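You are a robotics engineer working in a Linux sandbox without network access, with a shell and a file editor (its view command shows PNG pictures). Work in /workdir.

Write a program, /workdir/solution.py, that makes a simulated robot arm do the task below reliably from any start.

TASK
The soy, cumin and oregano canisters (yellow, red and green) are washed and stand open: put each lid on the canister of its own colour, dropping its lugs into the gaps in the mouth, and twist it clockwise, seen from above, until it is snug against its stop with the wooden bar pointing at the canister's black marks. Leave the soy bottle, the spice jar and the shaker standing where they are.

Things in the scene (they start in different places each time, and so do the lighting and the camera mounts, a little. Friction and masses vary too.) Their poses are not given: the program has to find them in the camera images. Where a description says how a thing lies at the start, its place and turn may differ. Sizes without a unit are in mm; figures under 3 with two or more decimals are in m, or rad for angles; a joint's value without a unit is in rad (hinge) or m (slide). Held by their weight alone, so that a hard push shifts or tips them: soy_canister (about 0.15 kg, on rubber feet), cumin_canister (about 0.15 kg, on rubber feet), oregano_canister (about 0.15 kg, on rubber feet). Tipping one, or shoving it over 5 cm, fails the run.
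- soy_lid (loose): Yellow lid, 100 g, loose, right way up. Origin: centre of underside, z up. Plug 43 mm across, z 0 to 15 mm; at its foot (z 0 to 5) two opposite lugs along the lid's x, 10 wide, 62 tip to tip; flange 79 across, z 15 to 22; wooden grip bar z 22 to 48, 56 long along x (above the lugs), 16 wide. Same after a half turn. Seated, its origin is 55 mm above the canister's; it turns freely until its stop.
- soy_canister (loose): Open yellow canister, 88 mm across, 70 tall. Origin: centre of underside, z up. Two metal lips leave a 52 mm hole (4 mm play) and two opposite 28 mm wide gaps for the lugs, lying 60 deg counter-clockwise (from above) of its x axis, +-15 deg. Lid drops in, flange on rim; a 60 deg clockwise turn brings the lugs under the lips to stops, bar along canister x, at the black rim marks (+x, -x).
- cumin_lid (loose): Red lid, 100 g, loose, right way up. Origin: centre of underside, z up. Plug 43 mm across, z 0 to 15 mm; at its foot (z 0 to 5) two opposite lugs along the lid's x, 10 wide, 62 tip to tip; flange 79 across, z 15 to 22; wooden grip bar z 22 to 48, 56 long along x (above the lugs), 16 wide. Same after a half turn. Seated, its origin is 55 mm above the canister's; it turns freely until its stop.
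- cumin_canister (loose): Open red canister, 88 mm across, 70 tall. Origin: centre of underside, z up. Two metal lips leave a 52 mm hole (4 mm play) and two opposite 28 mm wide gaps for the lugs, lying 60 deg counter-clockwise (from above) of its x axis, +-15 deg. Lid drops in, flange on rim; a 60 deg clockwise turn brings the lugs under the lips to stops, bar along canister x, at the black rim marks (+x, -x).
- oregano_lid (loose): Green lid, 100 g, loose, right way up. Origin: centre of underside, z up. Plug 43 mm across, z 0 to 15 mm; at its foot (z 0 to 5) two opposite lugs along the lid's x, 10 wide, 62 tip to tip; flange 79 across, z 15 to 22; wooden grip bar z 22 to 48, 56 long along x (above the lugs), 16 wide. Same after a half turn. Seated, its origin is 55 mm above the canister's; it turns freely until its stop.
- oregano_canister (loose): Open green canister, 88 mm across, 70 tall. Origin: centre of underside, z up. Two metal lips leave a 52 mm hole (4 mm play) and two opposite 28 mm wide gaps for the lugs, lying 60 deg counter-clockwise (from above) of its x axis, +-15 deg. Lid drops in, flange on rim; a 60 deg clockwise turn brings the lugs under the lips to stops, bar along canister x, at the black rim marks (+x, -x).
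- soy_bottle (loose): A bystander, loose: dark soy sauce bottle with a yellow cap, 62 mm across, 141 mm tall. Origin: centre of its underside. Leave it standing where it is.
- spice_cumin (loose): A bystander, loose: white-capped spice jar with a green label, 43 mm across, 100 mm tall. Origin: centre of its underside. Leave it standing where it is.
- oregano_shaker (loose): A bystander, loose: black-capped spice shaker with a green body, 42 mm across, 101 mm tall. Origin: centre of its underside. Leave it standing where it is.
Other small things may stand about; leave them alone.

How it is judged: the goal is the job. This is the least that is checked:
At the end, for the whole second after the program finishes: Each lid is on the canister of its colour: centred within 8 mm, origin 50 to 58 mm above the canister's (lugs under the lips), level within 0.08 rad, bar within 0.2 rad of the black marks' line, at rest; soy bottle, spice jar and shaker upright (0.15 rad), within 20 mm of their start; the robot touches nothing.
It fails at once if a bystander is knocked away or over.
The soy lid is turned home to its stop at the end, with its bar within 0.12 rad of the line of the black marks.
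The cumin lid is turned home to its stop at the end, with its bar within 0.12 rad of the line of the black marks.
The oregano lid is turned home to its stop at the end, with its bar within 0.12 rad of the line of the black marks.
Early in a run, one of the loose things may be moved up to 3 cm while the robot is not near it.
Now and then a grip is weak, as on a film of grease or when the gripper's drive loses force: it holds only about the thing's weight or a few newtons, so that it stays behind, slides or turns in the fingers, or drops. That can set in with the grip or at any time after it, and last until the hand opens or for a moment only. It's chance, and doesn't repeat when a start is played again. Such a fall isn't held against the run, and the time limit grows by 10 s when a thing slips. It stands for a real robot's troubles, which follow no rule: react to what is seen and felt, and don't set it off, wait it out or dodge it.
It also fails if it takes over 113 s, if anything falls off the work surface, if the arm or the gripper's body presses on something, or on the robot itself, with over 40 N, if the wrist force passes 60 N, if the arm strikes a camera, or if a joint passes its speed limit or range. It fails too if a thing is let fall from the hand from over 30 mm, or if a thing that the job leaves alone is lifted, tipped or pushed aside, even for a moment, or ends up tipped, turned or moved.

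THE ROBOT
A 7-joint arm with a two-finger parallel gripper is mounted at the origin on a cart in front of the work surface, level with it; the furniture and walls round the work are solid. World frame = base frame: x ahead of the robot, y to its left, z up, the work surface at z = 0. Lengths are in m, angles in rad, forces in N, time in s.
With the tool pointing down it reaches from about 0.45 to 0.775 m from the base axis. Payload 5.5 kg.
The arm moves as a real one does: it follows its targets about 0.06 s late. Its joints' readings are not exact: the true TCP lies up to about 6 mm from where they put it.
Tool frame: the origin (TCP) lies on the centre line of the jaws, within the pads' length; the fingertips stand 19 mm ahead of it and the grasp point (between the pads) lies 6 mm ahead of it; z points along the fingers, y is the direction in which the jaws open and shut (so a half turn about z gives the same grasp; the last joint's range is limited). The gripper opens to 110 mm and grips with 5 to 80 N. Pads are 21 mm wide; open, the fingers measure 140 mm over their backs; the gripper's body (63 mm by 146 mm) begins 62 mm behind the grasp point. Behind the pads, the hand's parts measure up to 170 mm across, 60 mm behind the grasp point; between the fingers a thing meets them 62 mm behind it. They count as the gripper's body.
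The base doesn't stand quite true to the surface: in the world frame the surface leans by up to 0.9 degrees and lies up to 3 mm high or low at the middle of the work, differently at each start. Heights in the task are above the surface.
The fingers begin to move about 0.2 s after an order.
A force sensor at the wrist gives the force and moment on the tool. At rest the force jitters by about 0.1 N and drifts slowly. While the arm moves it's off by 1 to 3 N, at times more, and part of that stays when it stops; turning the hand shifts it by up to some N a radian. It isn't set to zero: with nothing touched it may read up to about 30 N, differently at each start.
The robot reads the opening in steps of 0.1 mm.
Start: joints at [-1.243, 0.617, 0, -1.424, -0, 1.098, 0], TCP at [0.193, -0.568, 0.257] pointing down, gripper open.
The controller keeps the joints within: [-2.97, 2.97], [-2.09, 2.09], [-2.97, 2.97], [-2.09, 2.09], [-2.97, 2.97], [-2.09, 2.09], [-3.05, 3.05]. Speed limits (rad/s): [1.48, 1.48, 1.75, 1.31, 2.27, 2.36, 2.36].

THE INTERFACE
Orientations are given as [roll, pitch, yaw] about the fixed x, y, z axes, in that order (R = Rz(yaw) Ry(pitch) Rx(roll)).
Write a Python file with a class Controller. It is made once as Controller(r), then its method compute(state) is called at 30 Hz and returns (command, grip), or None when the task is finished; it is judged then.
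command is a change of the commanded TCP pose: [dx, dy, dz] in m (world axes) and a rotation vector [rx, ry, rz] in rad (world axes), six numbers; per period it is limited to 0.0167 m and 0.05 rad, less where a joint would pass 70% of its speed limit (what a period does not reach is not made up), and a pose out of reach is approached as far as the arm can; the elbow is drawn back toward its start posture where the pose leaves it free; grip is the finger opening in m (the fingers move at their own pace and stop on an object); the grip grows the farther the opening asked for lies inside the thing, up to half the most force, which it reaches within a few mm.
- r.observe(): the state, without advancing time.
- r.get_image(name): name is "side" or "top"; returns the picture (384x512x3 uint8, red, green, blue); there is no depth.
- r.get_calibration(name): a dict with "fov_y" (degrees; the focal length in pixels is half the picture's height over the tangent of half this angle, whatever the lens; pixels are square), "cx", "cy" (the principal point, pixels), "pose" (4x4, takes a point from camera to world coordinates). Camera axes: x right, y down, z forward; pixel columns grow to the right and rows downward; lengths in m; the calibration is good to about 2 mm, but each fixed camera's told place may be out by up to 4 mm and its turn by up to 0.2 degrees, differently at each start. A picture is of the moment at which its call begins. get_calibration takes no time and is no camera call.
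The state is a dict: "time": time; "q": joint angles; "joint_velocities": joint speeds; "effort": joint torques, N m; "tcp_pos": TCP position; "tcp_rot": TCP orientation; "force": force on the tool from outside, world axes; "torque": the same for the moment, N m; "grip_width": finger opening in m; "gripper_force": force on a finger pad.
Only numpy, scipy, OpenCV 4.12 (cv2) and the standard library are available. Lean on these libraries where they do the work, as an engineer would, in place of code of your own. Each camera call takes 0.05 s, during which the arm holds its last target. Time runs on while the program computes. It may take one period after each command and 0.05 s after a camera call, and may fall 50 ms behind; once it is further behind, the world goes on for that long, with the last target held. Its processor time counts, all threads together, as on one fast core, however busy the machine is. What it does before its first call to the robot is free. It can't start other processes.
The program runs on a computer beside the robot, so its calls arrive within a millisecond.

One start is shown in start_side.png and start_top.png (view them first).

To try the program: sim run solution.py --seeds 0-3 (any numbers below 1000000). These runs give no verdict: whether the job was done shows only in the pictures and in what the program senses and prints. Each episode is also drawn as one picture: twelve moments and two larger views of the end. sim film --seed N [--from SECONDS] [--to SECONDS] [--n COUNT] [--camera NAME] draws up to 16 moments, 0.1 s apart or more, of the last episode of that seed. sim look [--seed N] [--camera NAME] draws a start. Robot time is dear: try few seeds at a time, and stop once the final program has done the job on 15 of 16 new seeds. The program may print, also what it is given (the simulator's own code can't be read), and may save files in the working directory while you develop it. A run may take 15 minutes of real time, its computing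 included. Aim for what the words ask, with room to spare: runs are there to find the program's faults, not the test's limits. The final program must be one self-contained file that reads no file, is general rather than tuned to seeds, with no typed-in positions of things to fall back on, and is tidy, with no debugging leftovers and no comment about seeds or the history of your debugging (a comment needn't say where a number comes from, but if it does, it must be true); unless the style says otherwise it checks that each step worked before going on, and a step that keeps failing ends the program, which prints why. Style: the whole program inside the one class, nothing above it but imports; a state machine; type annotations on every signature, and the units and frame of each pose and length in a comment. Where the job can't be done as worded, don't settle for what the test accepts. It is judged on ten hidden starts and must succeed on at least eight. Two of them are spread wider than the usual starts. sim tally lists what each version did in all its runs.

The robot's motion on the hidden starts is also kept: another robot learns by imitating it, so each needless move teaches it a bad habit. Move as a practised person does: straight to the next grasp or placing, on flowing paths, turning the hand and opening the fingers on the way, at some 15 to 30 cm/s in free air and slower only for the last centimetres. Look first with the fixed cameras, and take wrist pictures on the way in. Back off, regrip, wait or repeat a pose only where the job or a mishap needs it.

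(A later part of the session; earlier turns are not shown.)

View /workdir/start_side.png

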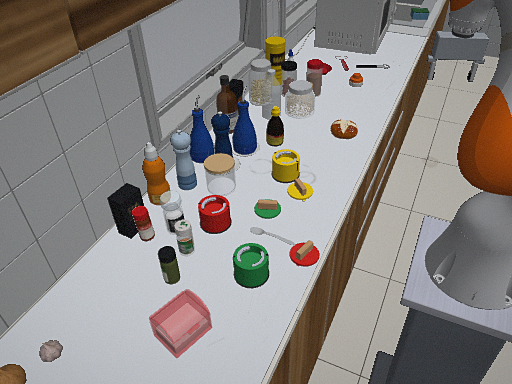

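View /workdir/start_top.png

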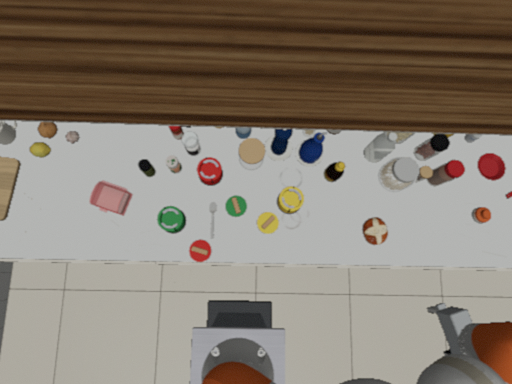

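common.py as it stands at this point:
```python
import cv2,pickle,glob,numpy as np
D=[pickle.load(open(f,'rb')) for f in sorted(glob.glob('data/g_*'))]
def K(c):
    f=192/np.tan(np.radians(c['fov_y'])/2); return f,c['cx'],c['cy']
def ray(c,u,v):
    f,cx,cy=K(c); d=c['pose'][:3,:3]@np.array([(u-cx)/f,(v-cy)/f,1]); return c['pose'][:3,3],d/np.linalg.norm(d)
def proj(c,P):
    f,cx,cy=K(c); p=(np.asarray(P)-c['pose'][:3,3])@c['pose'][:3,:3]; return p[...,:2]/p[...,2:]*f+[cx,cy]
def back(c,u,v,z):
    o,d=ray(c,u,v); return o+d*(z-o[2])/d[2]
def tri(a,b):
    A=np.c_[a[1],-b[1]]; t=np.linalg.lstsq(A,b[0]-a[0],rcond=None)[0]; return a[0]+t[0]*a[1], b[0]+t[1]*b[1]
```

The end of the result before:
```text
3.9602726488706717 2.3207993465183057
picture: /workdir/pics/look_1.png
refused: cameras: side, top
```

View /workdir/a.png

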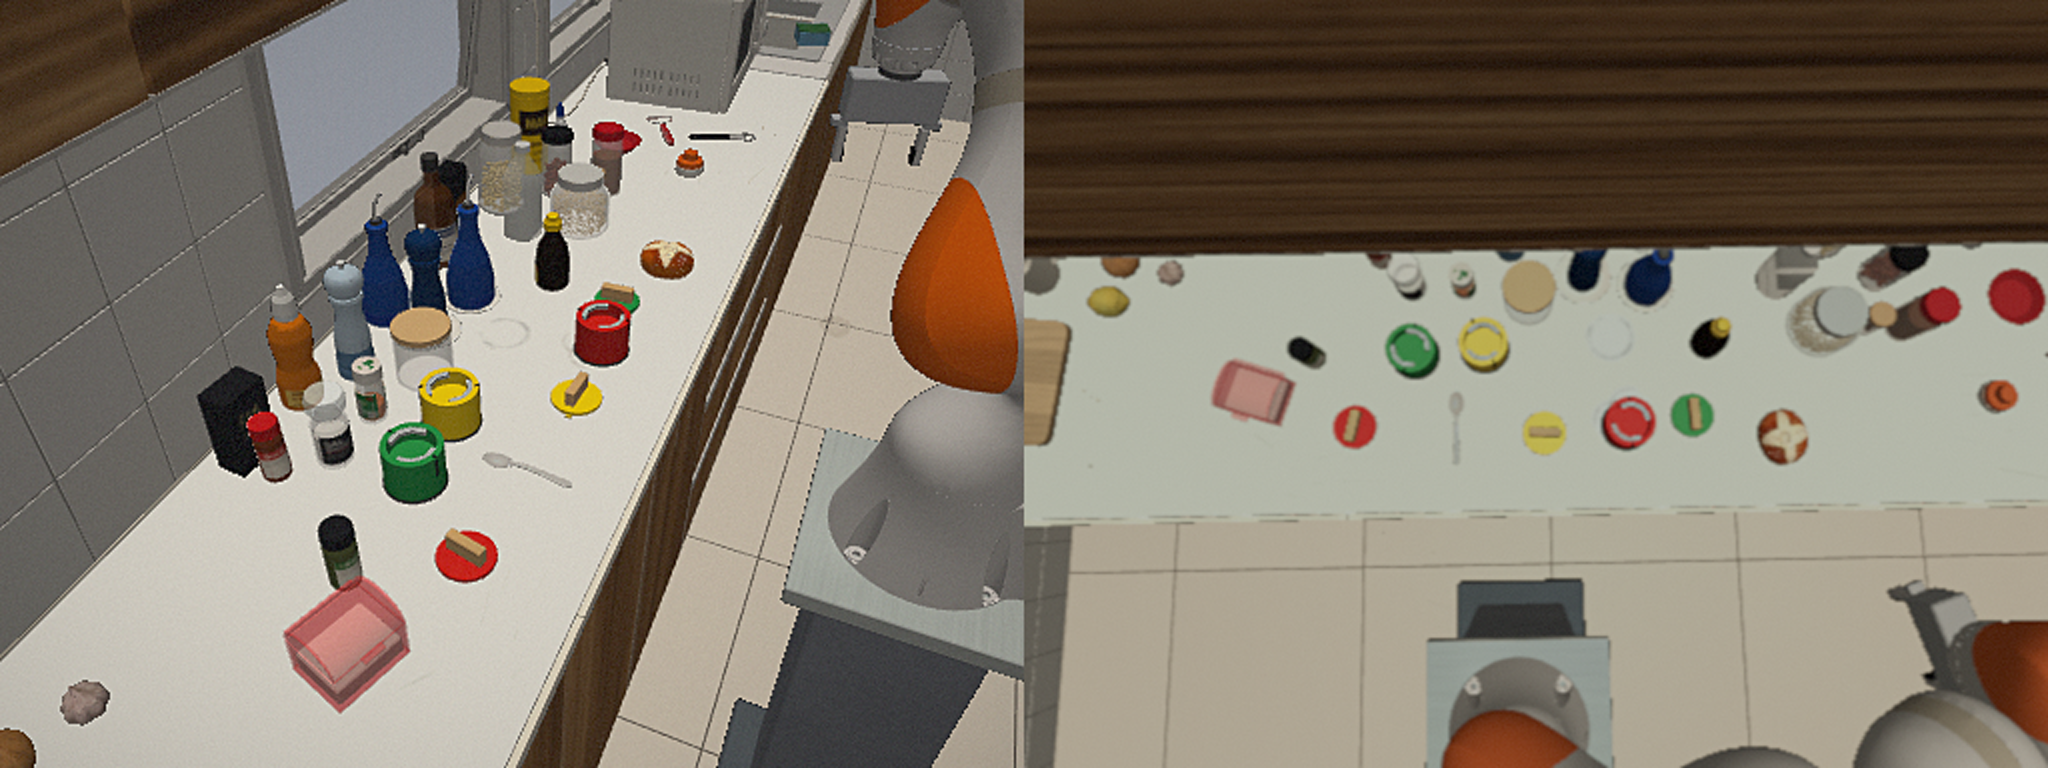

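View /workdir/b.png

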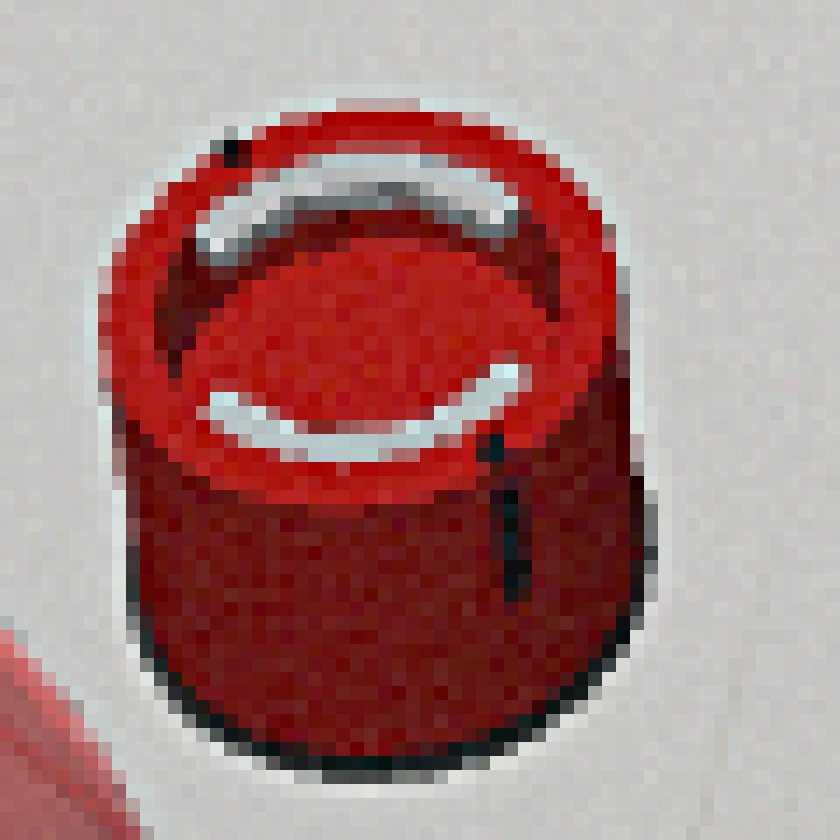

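```bash
cd /workdir; python3 -c "
from common import *
d=D[0]; s=d['side_cal'];t=d['top_cal']
# cabinet edge: plane through side cam and line; intersect with top ray
o,a=ray(s,0,87);_,b=ray(s,145,2); n=np.cross(a,b)
for u in (50,250,450):
  o2,r=ray(t,u,126-(u-250)*0.012); print('cab',o2+r*((o-o2)@n)/(r@n))
def T(a,b): print(np.round(tri(ray(s,*a),ray(t,*b)),3).ravel())
T((421/2,326/2),((1528-1024)/2,284/2))
T((469/2,206/2),((1663-1024)/2,258/2))
T((553/2,216/2),((1721-1024)/2,325/2))
T((580/2,176/2),((1841-1024)/2,310/2))
T((323/2,392/2),((1405-1024)/2,268/2))
for p in [(421,375),(471,297),(427,310),(386,312),(355,368),(298,398),(333,452),(667,262)]: print(back(s,p[0]/2,p[1]/2,0).round(3))
print(back(t,250,257,0))
"

```

```text
cab [0.61460994 0.34351279 0.68970811]
cab [ 0.60566875 -0.01679179  0.71127067]
cab [ 0.597239   -0.35648649  0.73159981]
[ 0.751 -0.027  0.097  0.755 -0.026  0.099]
[ 0.773 -0.242  0.189  0.769 -0.244  0.188]
[ 0.665 -0.344  0.143  0.667 -0.344  0.143]
[ 0.695 -0.56   0.11   0.697 -0.56   0.111]
[0.784 0.185 0.121 0.781 0.184 0.12 ]
[ 0.757 -0.025  0.   ]
[ 0.78  -0.253  0.   ]
[ 0.833 -0.186 -0.   ]
[ 0.895 -0.151  0.   ]
[0.862 0.003 0.   ]
[0.904 0.101 0.   ]
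[0.79 0.18 0.  ]
[ 0.494 -0.508  0.   ]
[ 0.36055221 -0.01136415  0.        ]
```

```bash
cd /workdir; cat > proto.py <<'E'
from common import *
import time
from scipy.spatial.transform import Rotation as Rot
def circle(r,a0=0,a1=2*np.pi,n=32):
    a=np.linspace(a0,a1,n,endpoint=(a1-a0<6)); return r*np.c_[np.cos(a),np.sin(a)]
def box(x0,x1,h): return np.array([[x0,-h],[x1,-h],[x1,h],[x0,h]])
def at(p,*zs): return np.vstack([np.c_[p,np.full(len(p),z)] for z in zs])/1000
G=dict(rf=44.,zf=4.,ri=35.,zfl=45.,zl=68.,zl0=62.,rl=26.,half=54.,ma=0.,rlo=35.)
def can_model(g):
    L=[(1,at(circle(g['rf']),0,g['zf']),0),(2,at(circle(44),g['zf'],70),0),(3,at(circle(44),70),0),(4,at(circle(g['ri']),70),0),(3,at(circle(g['ri']),g['zfl']),1)]
    for lab,zs in ((5,(g['zl0'],g['zl'])),(6,(g['zl'],))):
      for c in (-30,150):
        e=np.radians(np.linspace(c-g['half'],c+g['half'],7))
        for a,b in zip(e,e[1:]): L.append((lab,at(np.vstack([circle(g['rl'],a,b,2),circle(g['rlo'],a,b,2)]),*zs),1))
    return L
LID=[(1,at(box(-31,31,5),0,5),0),(2,at(circle(39.5),15,22),0),(3,at(circle(39.5),22),0),(5,at(box(-28,28,8),22,48),0),(6,at(box(-28,28,8),48),0)]
S=4
def render(model,cal,pos,yaw,org,n,blur):
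    R=Rot.from_euler('z',yaw).as_matrix()
    img=np.zeros((n*S,n*S),np.uint8); inner=np.full_like(img,4)
    for lab,P,clip in model:
        uv=(proj(cal,P@R.T+pos)-org+0.5)*S-0.5
        cv2.fillConvexPoly(inner if clip else img,cv2.convexHull(np.round(uv*16).astype(np.int32)),lab,cv2.LINE_8,4)
    img=np.where(img==4,inner,img)
    out=[cv2.GaussianBlur(cv2.resize(cv2.compare(img,k,cv2.CMP_EQ),(n,n),interpolation=cv2.INTER_AREA).astype(np.float32)/255,(0,0),blur) for k in range(7)]
    return np.stack(out,-1)
def fit(im,cal,model,pos,yaw,blur,its=6,show=False):
    pos=np.array(pos,float); n=64
    org=np.round(proj(cal,pos+[0,0,0.03])).astype(int)-n//2
    P=im[org[1]:org[1]+n,org[0]:org[0]+n].astype(np.float32)
    w=np.ones(n*n)
    for it in range(its):
        C=render(model,cal,pos,yaw,org,n,blur)
        out=cv2.erode((C[...,0]>0.98).astype(np.float32),np.ones((3,3)))
        bg=cv2.GaussianBlur(P*out[...,None],(0,0),1.5)/(cv2.GaussianBlur(out,(0,0),1.5)[...,None]+1e-9)
        use=(out==0).ravel()
        A=C[...,1:].reshape(-1,6)[use]; Y=(P-C[...,:1]*bg).reshape(-1,3)[use]
        ww=np.ones(len(A))
        for _ in range(2):
            col=np.linalg.solve((A.T*ww)@A+1e-3*np.eye(6),(A.T*ww)@Y)
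            res=Y-A@col; ww=1/(1+(res**2).sum(1)/40**2)
        syn=C[...,1:]@col+C[...,:1]*bg
        C2=render(model,cal,pos,yaw+0.08,org,n,blur)
        J=[]
        gy,gx=np.gradient(C,axis=(0,1))
        def img(c): return (c[...,1:]@col+c[...,:1]*bg).reshape(-1,3)[use]
        J=np.stack([-img(gx),-img(gy),img(C2-C)/0.08],-1)
        H=np.einsum('n,nci,ncj->ij',ww,J,J); g=np.einsum('n,nci,nc->i',ww,J,res)
        d=np.linalg.solve(H,g)
        ref=pos+[0,0,0.04]; uv=proj(cal,ref)+d[:2]; pos=back(cal,*uv,ref[2])-[0,0,0.04]; yaw+=d[2]
    cost=np.log1p((res**2).sum(1)/40**2).mean()
    return pos,yaw,cost,np.hstack([P,syn,128+(P-syn)]).clip(0,255).astype(np.uint8),col
def cands(im,cal):
    white=np.median(im[150:250,120:380].reshape(-1,3),0)
    hsv=cv2.cvtColor((im/white).astype(np.float32),cv2.COLOR_RGB2HSV)
    out=[]
    for nm,h,dh in (('y',53,15),('r',0,14),('g',135,30)):
        m=((abs((hsv[...,0]-h+180)%360-180)<dh)&(hsv[...,1]>0.3)).astype(np.uint8)
        cs,_=cv2.findContours(cv2.morphologyEx(m,cv2.MORPH_CLOSE,np.ones((3,3))),cv2.RETR_EXTERNAL,cv2.CHAIN_APPROX_SIMPLE)
        f=np.zeros_like(m); cv2.drawContours(f,cs,-1,1,-1)
        dt=cv2.distanceTransform(f,cv2.DIST_L2,5)
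        while dt.max()>8:
            v,u=np.unravel_index(dt.argmax(),dt.shape); r=dt.max(); cv2.circle(dt,(int(u),int(v)),18,0,-1)
            p=back(cal,u,v,0.03)
            if 0.3<p[0]<0.8 and abs(p[1])<0.55: out.append((nm,u,v,r,np.median(hsv[v-8:v+9,u-8:u+9].reshape(-1,3),0)))
    return out
if __name__=='__main__':
    CAN=can_model(G); R=[];tiles=[]
    for k,d in enumerate(D):
        im=d['top'][0];cal=d['top_cal']
        for nm,u,v,r,hs in cands(im,cal):
            b=[]
            for kind,model,z,zr in (('lid',LID,0.02,0),('can',CAN,0.04,0)):
                p=back(cal,u,v,z)*[1,1,0]
                b.append(min([(kind,)+fit(im,cal,model,p,y,1.0) for y in (0,1.05,2.1)],key=lambda f:f[3]))
            b.sort(key=lambda f:f[3]); f=b[0]
            s=fit(d['side'][0],d['side_cal'],LID if f[0]=='lid' else CAN,f[1],f[2],0.5,its=10)
            print(k,nm,f[0],round(r,1),hs.round(2),f[1][:2].round(3),'r %.3f'%np.hypot(*f[1][:2]),'yaw %.1f'%((np.degrees(f[2])+90)%180-90),'cost %.2f %.2f side %.2f'%(f[3],b[1][3],s[2]),((s[0]-f[1])[:2]*1000).round(1),round(np.degrees(s[1]-f[2]),1))
            if f[3]<0.2: R.append((k,nm,f[0],f[1],f[2],s[0],s[1]))
            if k<2: tiles.append(np.hstack([f[4],s[3]]))
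    pickle.dump(R,open('fits.pkl','wb'))
    cv2.imwrite('a.png',cv2.resize(np.vstack(tiles[:8])[:,:,::-1],None,fx=4,fy=4,interpolation=cv2.INTER_NEAREST))
E
OMP_NUM_THREADS=1 python3 proto.py
```

View /workdir/a.png

```text
0 y can 12.0 [50.62  0.56  1.04] [0.665 0.057] r 0.667 yaw 11.1 cost 0.21 0.60 side 0.50 [ 0.6 -5.8] 13.6
0 y lid 10.6 [51.72  0.55  1.04] [ 0.504 -0.049] r 0.506 yaw 89.1 cost 0.05 0.28 side 0.41 [ 3.6 -8.5] -0.3
0 r lid 12.8 [3.39 0.27 1.  ] [0.582 0.481] r 0.755 yaw 10.7 cost 0.26 0.37 side 0.57 [-1.7 -0.7] 21.3
0 r can 12.4 [1.44 0.72 0.98] [ 0.518 -0.197] r 0.554 yaw 4.2 cost 0.20 0.82 side 0.46 [ 2.4 -8.8] 3.9
0 r lid 10.6 [3.27 0.71 0.95] [0.521 0.288] r 0.596 yaw -12.1 cost 0.13 0.53 side 0.40 [ 2.4 -3.9] -1.0
0 g can 12.0 [134.28   0.55   0.71] [0.654 0.184] r 0.680 yaw -8.1 cost 0.21 0.84 side 0.37 [ 1.8 -5.6] -0.3
1 y can 12.0 [50.68  0.58  1.02] [ 0.616 -0.199] r 0.647 yaw -28.2 cost 0.12 0.58 side 0.47 [-6.3  9.2] 0.8
1 y lid 10.6 [50.79  0.55  1.05] [0.421 0.145] r 0.446 yaw 10.8 cost 0.07 0.30 side 0.36 [-5.1  3.4] -1.2
1 r lid 12.4 [3.52 0.25 0.99] [0.587 0.48 ] r 0.758 yaw -14.6 cost 0.18 0.40 side 0.45 [ 0.2 -0.7] 21.2
1 r can 12.4 [1.51 0.69 0.93] [0.55  0.323] r 0.638 yaw -29.6 cost 0.16 1.07 side 0.43 [-5.4  1.9] 2.3
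1 r lid 10.6 [2.11 0.69 0.91] [ 0.414 -0.116] r 0.430 yaw -38.4 cost 0.15 0.56 side 0.45 [-5.1  5. ] -0.8
1 g can 11.8 [135.4    0.54   0.72] [ 0.635 -0.023] r 0.635 yaw -0.8 cost 0.16 0.81 side 0.39 [-6.6  6.5] -2.9
1 g lid 10.0 [133.97   0.48   0.73] [ 0.532 -0.097] r 0.541 yaw 33.6 cost 0.10 0.49 side 0.47 [-4.2  4.4] -0.0
2 y can 12.0 [60.5   0.51  1.06] [ 0.509 -0.183] r 0.541 yaw -8.3 cost 0.12 0.43 side 0.51 [-0.2  4.5] -3.1
2 y lid 10.2 [59.88  0.5   1.05] [ 0.443 -0.03 ] r 0.444 yaw -68.8 cost 0.04 0.30 side 0.42 [0.5 2. ] -3.1
2 r lid 12.4 [5.23 0.26 1.01] [0.583 0.478] r 0.754 yaw 24.9 cost 0.17 0.37 side 0.70 [-1.2  0.4] 13.8
2 r can 12.0 [3.23 0.71 1.03] [0.619 0.18 ] r 0.645 yaw -11.8 cost 0.16 0.85 side 0.47 [0.7 1.3] -1.0
2 r lid 10.0 [4.18 0.69 1.02] [ 0.562 -0.288] r 0.631 yaw -12.4 cost 0.10 0.52 side 1.01 [-0.4  6.2] -5.4
2 g can 11.8 [130.39   0.48   0.97] [0.633 0.056] r 0.636 yaw -29.8 cost 0.14 0.64 side 0.62 [0.4 2.2] 3.0
3 y can 12.0 [48.35  0.55  1.03] [0.67  0.121] r 0.681 yaw 6.1 cost 0.14 0.70 side 0.38 [1.8 0.9] -2.4
3 y lid 10.2 [48.2   0.52  1.04] [0.487 0.251] r 0.548 yaw -23.9 cost 0.08 0.26 side 0.32 [0.4 3.7] -2.2
3 r can 12.0 [1.81 0.66 0.94] [ 0.516 -0.113] r 0.528 yaw 3.4 cost 0.20 0.94 side 0.42 [-0.   2.6] -4.3
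3 r lid 10.2 [1.81 0.66 0.92] [ 0.474 -0.237] r 0.530 yaw 79.4 cost 0.12 0.51 side 0.49 [-0.2  2.5] 1.9
3 g can 12.0 [136.94   0.51   0.83] [ 0.618 -0.018] r 0.618 yaw -6.4 cost 0.13 0.63 side 0.32 [1.8 1.2] -6.4
3 g lid 9.8 [135.95   0.46   0.86] [0.481 0.008] r 0.481 yaw -5.6 cost 0.07 0.40 side 0.49 [1. 3.] -6.3
4 y can 12.0 [58.78  0.56  1.06] [ 0.599 -0.031] r 0.600 yaw -30.3 cost 0.14 0.54 side 0.39 [ 6.  -5.5] 5.8
4 y lid 10.2 [57.91  0.56  1.05] [0.558 0.285] r 0.626 yaw -87.7 cost 0.07 0.33 side 0.40 [ 4.8 -4.5] 3.2
4 r lid 12.8 [3.18 0.26 1.01] [0.581 0.48 ] r 0.753 yaw 2.0 cost 0.19 0.36 side 0.56 [ 0.3 -0.4] 29.2
4 r can 12.4 [2.32 0.7  1.03] [ 0.651 -0.173] r 0.674 yaw -0.4 cost 0.19 1.04 side 0.66 [ 6. -5.] 2.9
4 r lid 10.6 [2.83 0.67 1.03] [ 0.511 -0.162] r 0.536 yaw -58.2 cost 0.09 0.45 side 0.36 [ 7. -9.] -3.6
4 g can 12.0 [132.05   0.51   0.87] [0.635 0.194] r 0.664 yaw 8.1 cost 0.15 0.87 side 0.33 [ 3.7 -4.5] 1.7
4 g lid 10.0 [131.05   0.49   0.88] [ 0.435 -0.068] r 0.440 yaw -3.0 cost 0.08 0.41 side 0.38 [ 5.2 -8.1] -2.1
5 y can 11.8 [47.39  0.6   1.04] [0.697 0.098] r 0.704 yaw -9.5 cost 0.20 0.76 side 0.63 [-0.1  6.7] -12.1
5 y lid 10.2 [47.29  0.59  1.04] [ 0.508 -0.01 ] r 0.508 yaw 3.6 cost 0.07 0.30 side 0.42 [1.8 8.7] 0.8
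5 r lid 12.2 [1.32 0.25 1.  ] [0.588 0.481] r 0.759 yaw 86.2 cost 0.21 0.45 side 0.51 [-1.7  2.9] -9.6
5 r can 11.8 [1.51 0.74 0.87] [ 0.642 -0.107] r 0.651 yaw -10.6 cost 0.25 0.84 side 0.71 [-0.  10.6] -8.7
5 r lid 10.0 [2.42 0.71 0.88] [ 0.47  -0.196] r 0.509 yaw 0.5 cost 0.15 0.59 side 0.52 [1.9 8.2] 6.2
5 g can 11.4 [132.96   0.47   0.78] [0.66  0.237] r 0.702 yaw -15.2 cost 0.21 1.03 side 0.46 [-0.3  4.2] -2.6
6 y can 12.0 [57.95  0.5   1.05] [0.62  0.309] r 0.693 yaw -5.8 cost 0.09 0.47 side 0.40 [ 4.4 -1.5] 2.6
6 y lid 10.2 [59.23  0.46  1.05] [0.452 0.189] r 0.490 yaw -11.9 cost 0.04 0.22 side 0.32 [ 3.9 -1.5] -2.8
6 r can 12.0 [2.03 0.57 1.03] [ 0.591 -0.33 ] r 0.677 yaw 20.0 cost 0.11 0.72 side 0.35 [ 0.3 -2.7] 1.8
6 r lid 10.2 [2.71 0.55 1.03] [ 0.443 -0.012] r 0.443 yaw -41.5 cost 0.06 0.33 side 0.36 [ 2.3 -2.7] -4.0
6 g can 11.6 [133.47   0.42   0.89] [ 0.677 -0.14 ] r 0.691 yaw -1.4 cost 0.09 0.47 side 0.31 [ 1.3 -1.8] -1.0
6 g lid 9.8 [131.9    0.39   0.9 ] [ 0.528 -0.108] r 0.539 yaw -43.0 cost 0.04 0.25 side 0.33 [ 2.8 -3.4] -5.1
7 y can 12.2 [59.34  0.54  1.06] [0.644 0.29 ] r 0.706 yaw 7.4 cost 0.41 0.63 side 0.53 [ 0.  -3.5] -8.2
7 y lid 10.2 [59.28  0.51  1.06] [ 0.457 -0.109] r 0.470 yaw -1.6 cost 0.04 0.28 side 0.36 [0.7 3.3] -3.3
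7 r lid 12.8 [2.82 0.26 1.01] [0.579 0.479] r 0.751 yaw 34.1 cost 0.16 0.33 side 0.69 [2.  1.5] 15.9
7 r can 12.4 [2.93 0.64 1.03] [ 0.542 -0.018] r 0.542 yaw -8.8 cost 0.15 0.81 side 0.38 [1.1 4.2] -3.6
7 r lid 10.4 [3.16 0.66 1.03] [ 0.449 -0.307] r 0.544 yaw 70.5 cost 0.09 0.45 side 0.39 [-0.7  5.7] 2.4
7 g can 12.0 [135.09   0.51   0.95] [ 0.596 -0.296] r 0.666 yaw 20.2 cost 0.18 0.78 side 0.32 [-1.6  7.6] 7.0
7 g lid 10.2 [133.13   0.49   0.95] [0.524 0.264] r 0.587 yaw -21.4 cost 0.07 0.37 side 0.38 [2.8 1.1] -3.5
8 y can 12.4 [59.26  0.52  1.06] [0.576 0.254] r 0.629 yaw 18.7 cost 0.12 0.64 side 0.31 [0.7 0.7] -3.0
8 y lid 10.2 [59.2   0.51  1.05] [0.461 0.205] r 0.505 yaw 56.2 cost 0.04 0.26 side 0.29 [ 0.9 -0.2] 1.7
8 r lid 12.8 [1.59 0.27 1.01] [0.581 0.474] r 0.749 yaw 50.7 cost 0.20 0.36 side 0.55 [-0.5  3. ] 18.6
8 r can 12.0 [2.9  0.7  1.03] [ 0.619 -0.102] r 0.627 yaw -11.1 cost 0.18 1.11 side 0.34 [ 0.4 -0.8] -3.8
8 r lid 10.6 [3.46 0.66 1.02] [ 0.483 -0.067] r 0.487 yaw 87.4 cost 0.10 0.48 side 0.32 [ 1.6 -2.4] -1.0
8 g can 11.6 [131.18   0.51   0.84] [ 0.602 -0.295] r 0.671 yaw 7.7 cost 0.14 0.87 side 0.31 [ 0.5 -1.9] -0.6
8 g lid 10.0 [129.33   0.47   0.86] [ 0.487 -0.236] r 0.541 yaw 18.0 cost 0.08 0.40 side 0.26 [ 0.6 -4.7] 2.4
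9 y can 12.2 [57.49  0.55  1.06] [ 0.468 -0.079] r 0.474 yaw 14.6 cost 0.12 0.55 side 0.37 [-3.   5.7] 1.0
9 y lid 10.2 [56.36  0.55  1.05] [0.48  0.173] r 0.510 yaw -65.2 cost 0.06 0.32 side 0.37 [-3.7  5.8] 1.0
9 r lid 12.4 [3.39 0.27 1.01] [0.588 0.477] r 0.758 yaw -36.2 cost 0.24 0.35 side 0.47 [1.3 4.1] 5.9
9 r can 12.0 [2.25 0.7  1.01] [0.571 0.273] r 0.632 yaw -44.8 cost 0.34 0.77 side 0.35 [-7.3  5.6] 18.8
9 r lid 10.2 [2.73 0.68 1.02] [ 0.48 -0.2 ] r 0.520 yaw -81.9 cost 0.08 0.48 side 0.69 [-2.3  6.8] -0.8
9 g can 11.6 [132.5    0.49   0.94] [ 0.637 -0.261] r 0.689 yaw 15.3 cost 0.21 0.61 side 0.34 [-5.4 10.6] -0.1
9 g lid 9.8 [132.     0.48   0.96] [0.438 0.052] r 0.441 yaw -68.5 cost 0.07 0.38 side 0.41 [-2.9  5. ] -3.6
10 y can 12.0 [55.72  0.49  1.05] [ 0.577 -0.268] r 0.636 yaw -18.7 cost 0.12 0.54 side 0.33 [-0.2  5.8] -0.5
10 y lid 9.8 [55.74  0.45  1.05] [ 0.508 -0.091] r 0.516 yaw -10.2 cost 0.03 0.22 side 0.26 [1.3 1.6] -1.5
10 r can 12.0 [1.7  0.56 0.88] [0.629 0.271] r 0.685 yaw -9.4 cost 0.16 0.68 side 0.28 [-0.7  2.6] -0.8
10 r lid 10.0 [2.25 0.54 0.91] [0.453 0.031] r 0.454 yaw -44.1 cost 0.08 0.40 side 0.27 [0.7 1.7] -2.4
10 g can 9.4 [133.87   0.39   0.75] [ 0.61  -0.024] r 0.610 yaw 18.1 cost 0.14 0.63 side 0.23 [0.1 4.9] 7.1
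11 y can 12.0 [50.34  0.59  1.05] [0.64  0.045] r 0.641 yaw -27.5 cost 0.11 0.52 side 0.44 [13.5  4.5] 5.6
11 y lid 10.6 [50.19  0.59  1.04] [ 0.49  -0.122] r 0.505 yaw -56.2 cost 0.05 0.29 side 0.29 [13.5  1.9] -1.1
11 r lid 12.8 [1.98 0.26 0.99] [0.594 0.467] r 0.756 yaw 75.1 cost 0.22 0.40 side 0.22 [ 8.9 10.4] 9.4
11 r can 12.2 [1.47 0.75 0.83] [ 0.57  -0.327] r 0.657 yaw -0.5 cost 0.19 1.13 side 0.35 [13.8  0.7] 1.9
11 g can 12.0 [136.73   0.54   0.74] [0.664 0.249] r 0.709 yaw 3.9 cost 0.19 0.90 side 0.31 [11.   5.6] 1.9
12 y can 11.8 [59.96  0.54  1.06] [0.672 0.164] r 0.692 yaw -3.2 cost 0.22 0.66 side 0.43 [ 1.6 -1.1] -8.1
12 y lid 10.2 [59.37  0.53  1.05] [0.489 0.191] r 0.525 yaw -36.6 cost 0.07 0.31 side 0.40 [1.7 0.9] -4.1
12 r lid 12.4 [2.81 0.27 1.01] [0.581 0.478] r 0.753 yaw 24.5 cost 0.18 0.37 side 0.62 [-0.7  3.3] 22.6
12 r can 12.0 [2.33 0.64 1.03] [ 0.506 -0.106] r 0.517 yaw 4.1 cost 0.16 0.82 side 0.41 [ 3.8 -3. ] -3.6
12 r lid 10.6 [2.35 0.64 1.02] [0.419 0.056] r 0.422 yaw -45.4 cost 0.12 0.47 side 0.40 [2.4 0.3] -6.0
12 g can 12.0 [135.74   0.46   0.94] [ 0.617 -0.026] r 0.618 yaw -15.1 cost 0.11 0.60 side 0.36 [ 4.1 -2.4] -1.5
13 y can 12.0 [55.97  0.48  1.05] [0.644 0.033] r 0.645 yaw 3.2 cost 0.15 0.53 side 0.43 [-10.1  -3.3] -9.8
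13 y lid 10.2 [52.8   0.5   1.05] [0.537 0.34 ] r 0.636 yaw 65.8 cost 0.04 0.22 side 0.36 [-7.8 -5. ] -0.3
13 r can 12.2 [1.64 0.6  1.01] [0.634 0.261] r 0.686 yaw 18.1 cost 0.13 0.89 side 0.45 [-8.2 -3.6] 0.9
13 r lid 10.2 [2.37 0.56 1.03] [ 0.425 -0.05 ] r 0.428 yaw -6.2 cost 0.09 0.41 side 0.40 [-8.2 -6. ] 2.0
13 g can 12.0 [134.15   0.43   0.82] [ 0.603 -0.371] r 0.708 yaw -0.9 cost 0.10 0.70 side 0.40 [-9.4 -1.6] 4.3
13 g lid 9.8 [132.76   0.38   0.85] [ 0.478 -0.26 ] r 0.544 yaw 21.3 cost 0.06 0.34 side 0.36 [-8.2 -6.2] -0.4
14 y can 12.2 [46.11  0.6   1.02] [0.631 0.196] r 0.661 yaw 20.3 cost 0.13 0.71 side 0.35 [ 3.5 -1.4] 1.2
14 y lid 10.0 [45.59  0.59  1.01] [0.566 0.29 ] r 0.635 yaw 9.8 cost 0.07 0.33 side 0.45 [ 4.6 -0.7] -1.8
14 r can 12.0 [1.3  0.73 0.93] [0.624 0.039] r 0.625 yaw -12.9 cost 0.22 0.84 side 0.36 [ 5.  -1.7] -11.3
14 r lid 10.6 [2.12 0.7  0.95] [ 0.509 -0.097] r 0.518 yaw 87.9 cost 0.14 0.55 side 0.40 [ 5.2 -2.1] 3.1
14 g can 12.0 [135.31   0.53   0.79] [ 0.606 -0.275] r 0.665 yaw -11.0 cost 0.13 0.82 side 0.33 [ 4.9 -4. ] 3.0
14 g lid 10.2 [134.25   0.5    0.82] [0.44  0.046] r 0.442 yaw 62.2 cost 0.10 0.47 side 0.37 [ 4.6 -0.4] 0.1
15 y can 11.8 [59.9   0.42  1.06] [ 0.641 -0.153] r 0.659 yaw -27.3 cost 0.08 0.41 side 0.53 [-4.2  8.6] 1.1
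15 y lid 10.2 [59.89  0.41  1.05] [0.531 0.011] r 0.531 yaw -72.5 cost 0.03 0.29 side 0.47 [-1.9  6.2] -1.1
15 r can 12.4 [2.63 0.55 1.03] [0.55  0.192] r 0.582 yaw 19.7 cost 0.11 0.67 side 0.50 [-2.4  4.3] -1.2
15 r lid 10.6 [4.22 0.5  1.03] [ 0.428 -0.219] r 0.481 yaw -73.2 cost 0.06 0.34 side 0.53 [-3.5  8.3] -6.3
15 g can 11.0 [131.07   0.41   0.9 ] [0.639 0.047] r 0.640 yaw 16.9 cost 0.15 0.49 side 0.42 [-4.7  4.9] 8.3
```

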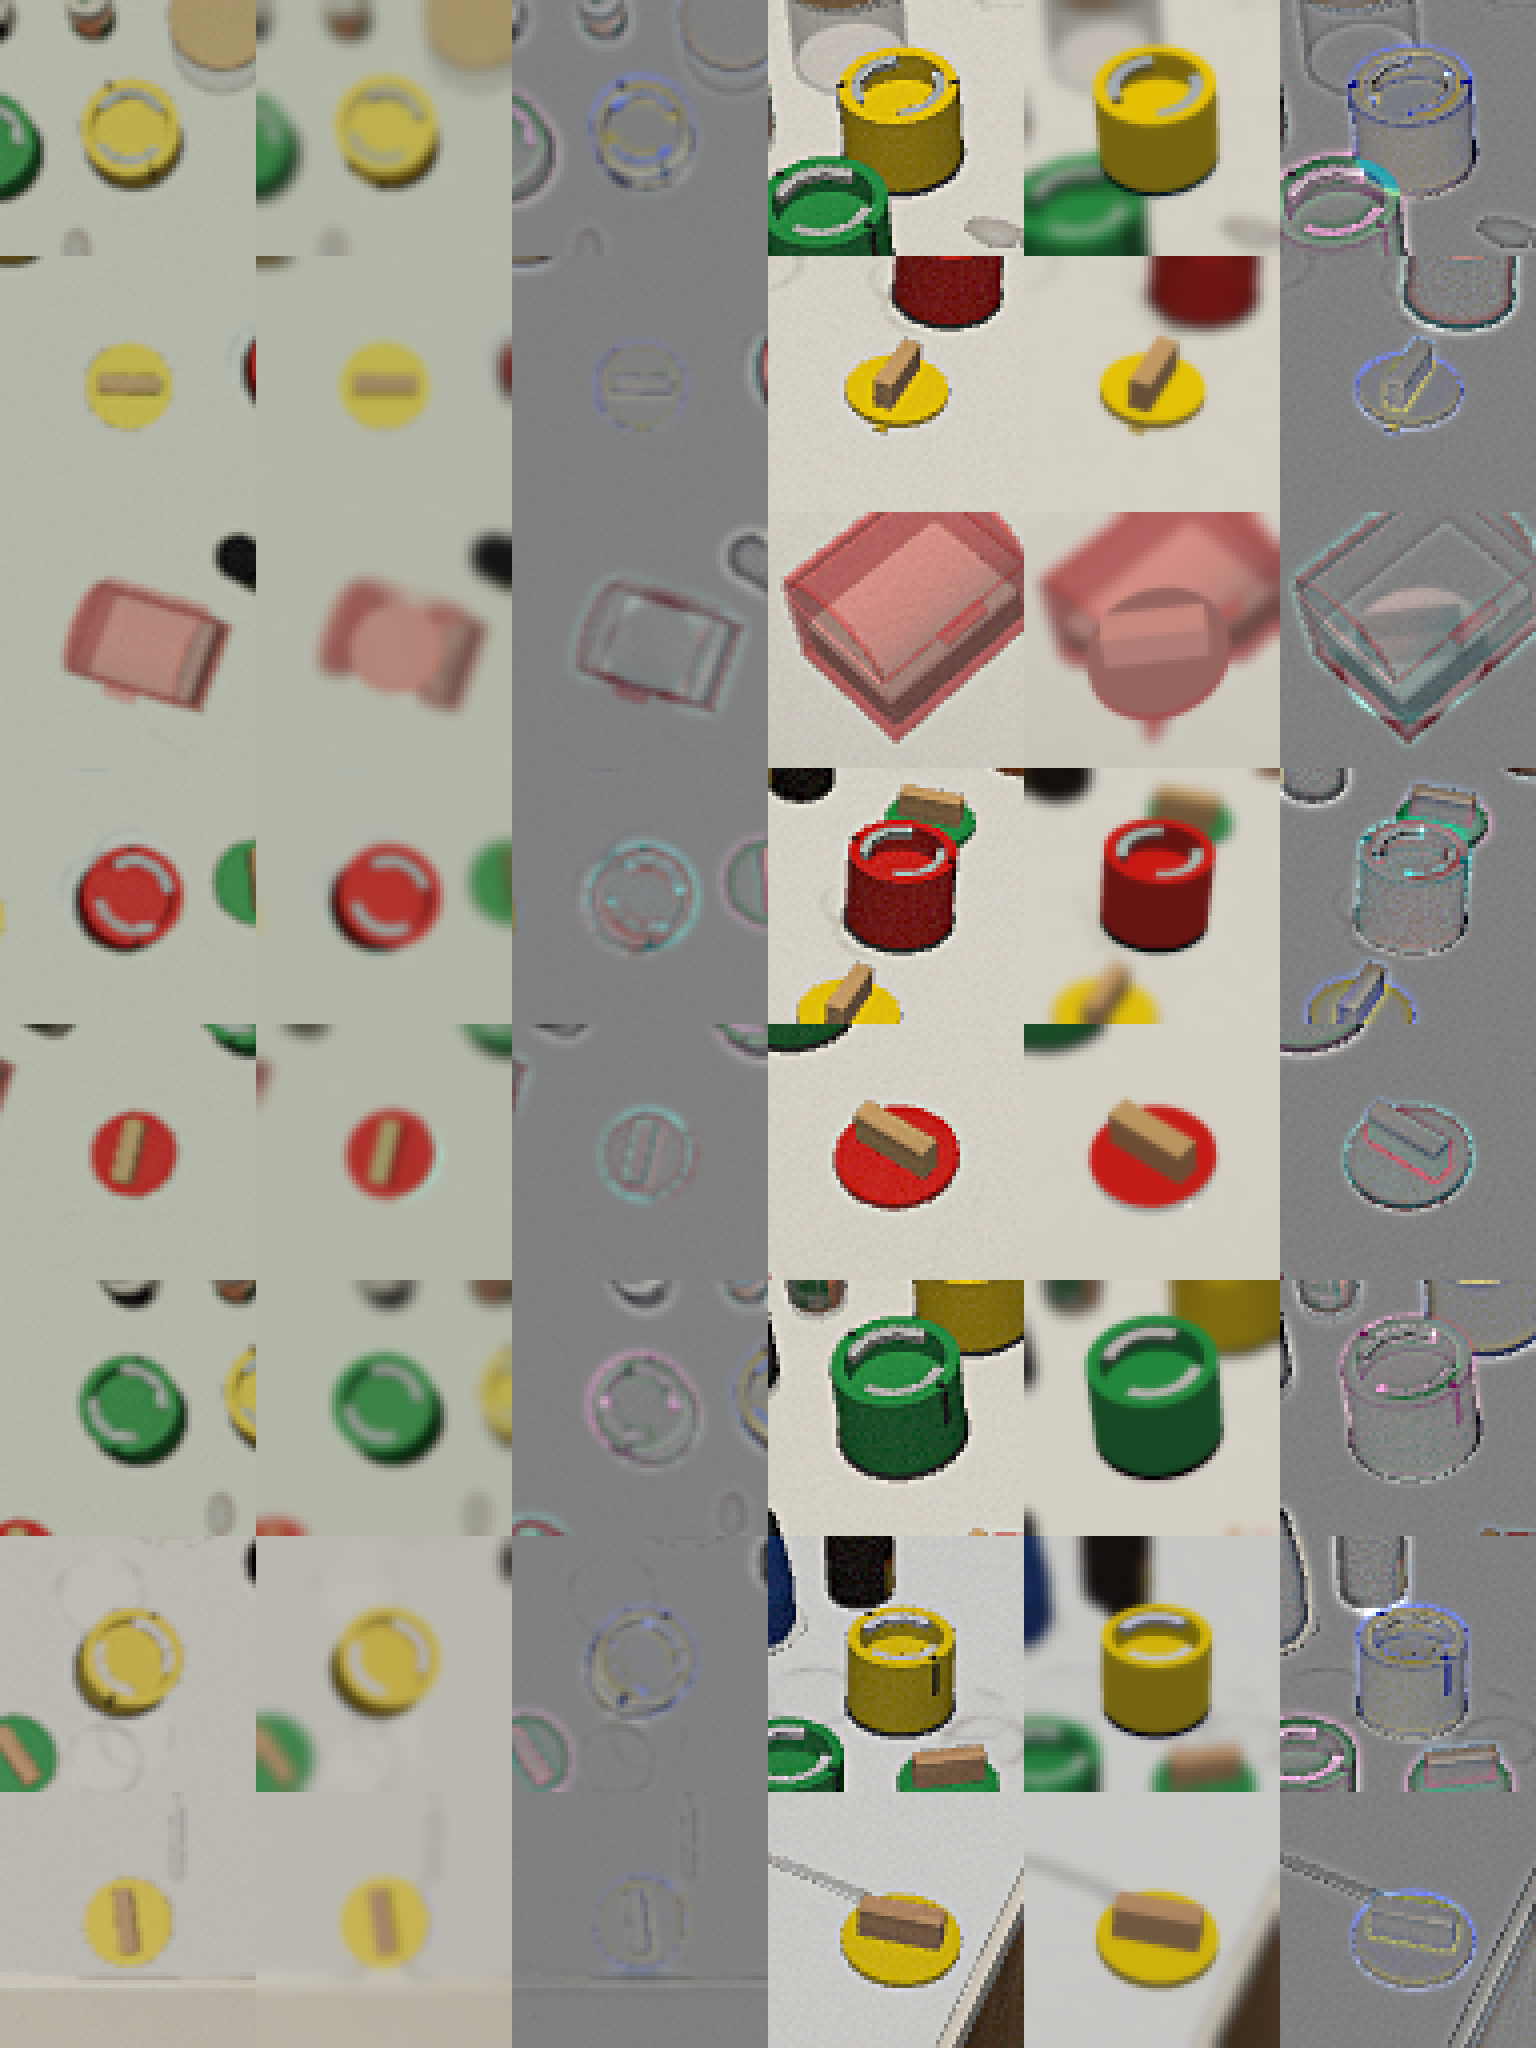

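```bash
cd /workdir; python3 - <<'E'
import re
s=open('proto.py').read()
s=s.replace("    return L\n","""    for sg in (1,-1):
        L.append((1,at(sg*box(g['m0'],g['m1'],g['mw'])@Rot.from_euler('z',-g['ma'],degrees=True).as_matrix()[:2,:2],70),0))
    return L
""").replace("rlo=35.)","rlo=35.,m0=40.,m1=45.,mw=2.)")
s=s.replace("    w=np.ones(n*n)\n","    if blur<0.9: P=cv2.GaussianBlur(P,(0,0),0.9); blur=BL[0]\n    else: P=cv2.GaussianBlur(P,(0,0),0.5); blur=BL[1]\n").replace("S=4\n","S=4\nBL=[0.8,0.9]\n")
s=s.replace("C2=render(model,cal,pos,yaw+0.08,org,n,blur)","C2=render(model,cal,pos,yaw+0.06,org,n,blur)-render(model,cal,pos,yaw-0.06,org,n,blur)").replace("img(C2-C)/0.08","img(C2)/0.12")
s=s.replace("d=np.linalg.solve(H,g)","d=np.linalg.solve(H,g)*0.8")
open('proto.py','w').write(s)
E
cat > calib.py <<'E'
from proto import *
import proto
from multiprocessing import Pool
cv2.setNumThreads(1)
R=[list(r) for r in pickle.load(open('fits.pkl','rb')) if r[2]=='can'][::2]
def one(a):
    r,g,bl,its=a; proto.BL[:]=bl; d=D[r[0]]; M=can_model(g)
    t=fit(d['top'][0],d['top_cal'],M,r[3],r[4],1.0,its); s=fit(d['side'][0],d['side_cal'],M,r[5],r[6],0.5,its)
    return t[:3],s[:3]
g=dict(G,half=60.,b0=0.8,b1=0.9)
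with Pool(4) as p:
  def ev(g,its=2): return p.map(one,[(r,g,[g['b0'],g['b1']],its) for r in R])
  def cost(g): return np.mean([t[2]+s[2] for t,s in ev(g)])
  for rnd in range(4):
    for r,(t,s) in zip(R,ev(g,8)): r[3:7]=t[0],t[1],s[0],s[1]
    c=cost(g)
    for k,st in dict(b0=.1,b1=.1,half=2,zl=1,zl0=1,rl=.5,ri=.5,zfl=2,rf=.5,zf=1,ma=2,m0=1,m1=1,mw=.5).items():
      for sg in (1,-1):
        while True:
          h=dict(g);h[k]+=sg*st; c2=cost(h)
          if c2<c: g,c=h,c2
          else: break
    print(c,g,flush=True)
  print(np.round([np.degrees(s[1]-t[1]) for t,s in ev(g,8)],1))
E
time OMP_NUM_THREADS=1 python3 calib.py
```

```text
0.14772310849852274 {'rf': 45.0, 'zf': 7.0, 'ri': 34.0, 'zfl': 47.0, 'zl': 70.0, 'zl0': 67.0, 'rl': 26.5, 'half': 56.0, 'ma': 0.0, 'rlo': 35.0, 'm0': 39.0, 'm1': 44.0, 'mw': 1.5, 'b0': 0.8, 'b1': 0.8}
0.141255398106786 {'rf': 45.0, 'zf': 7.0, 'ri': 34.0, 'zfl': 45.0, 'zl': 69.0, 'zl0': 64.0, 'rl': 26.5, 'half': 56.0, 'ma': 0.0, 'rlo': 35.0, 'm0': 38.0, 'm1': 44.0, 'mw': 1.5, 'b0': 0.7000000000000001, 'b1': 0.8}
0.14151850426699752 {'rf': 45.5, 'zf': 7.0, 'ri': 34.0, 'zfl': 45.0, 'zl': 69.0, 'zl0': 64.0, 'rl': 26.5, 'half': 56.0, 'ma': 0.0, 'rlo': 35.0, 'm0': 38.0, 'm1': 44.0, 'mw': 1.5, 'b0': 0.7000000000000001, 'b1': 0.8}
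0.14238394282198255 {'rf': 45.0, 'zf': 7.0, 'ri': 34.0, 'zfl': 45.0, 'zl': 69.0, 'zl0': 64.0, 'rl': 27.0, 'half': 56.0, 'ma': 0.0, 'rlo': 35.0, 'm0': 38.0, 'm1': 44.0, 'mw': 1.5, 'b0': 0.7000000000000001, 'b1': 0.8}
[ 0.1 -0.1 -0.3 -1.4  0.3 -0.8  0.2 -1.2 -0.1 -0.2  0.2  0.4  0.5 -1.8
  0.2  1.8  0.8 -0.6]

real	2m18.882s
user	7m25.157s
sys	0m8.747s
```

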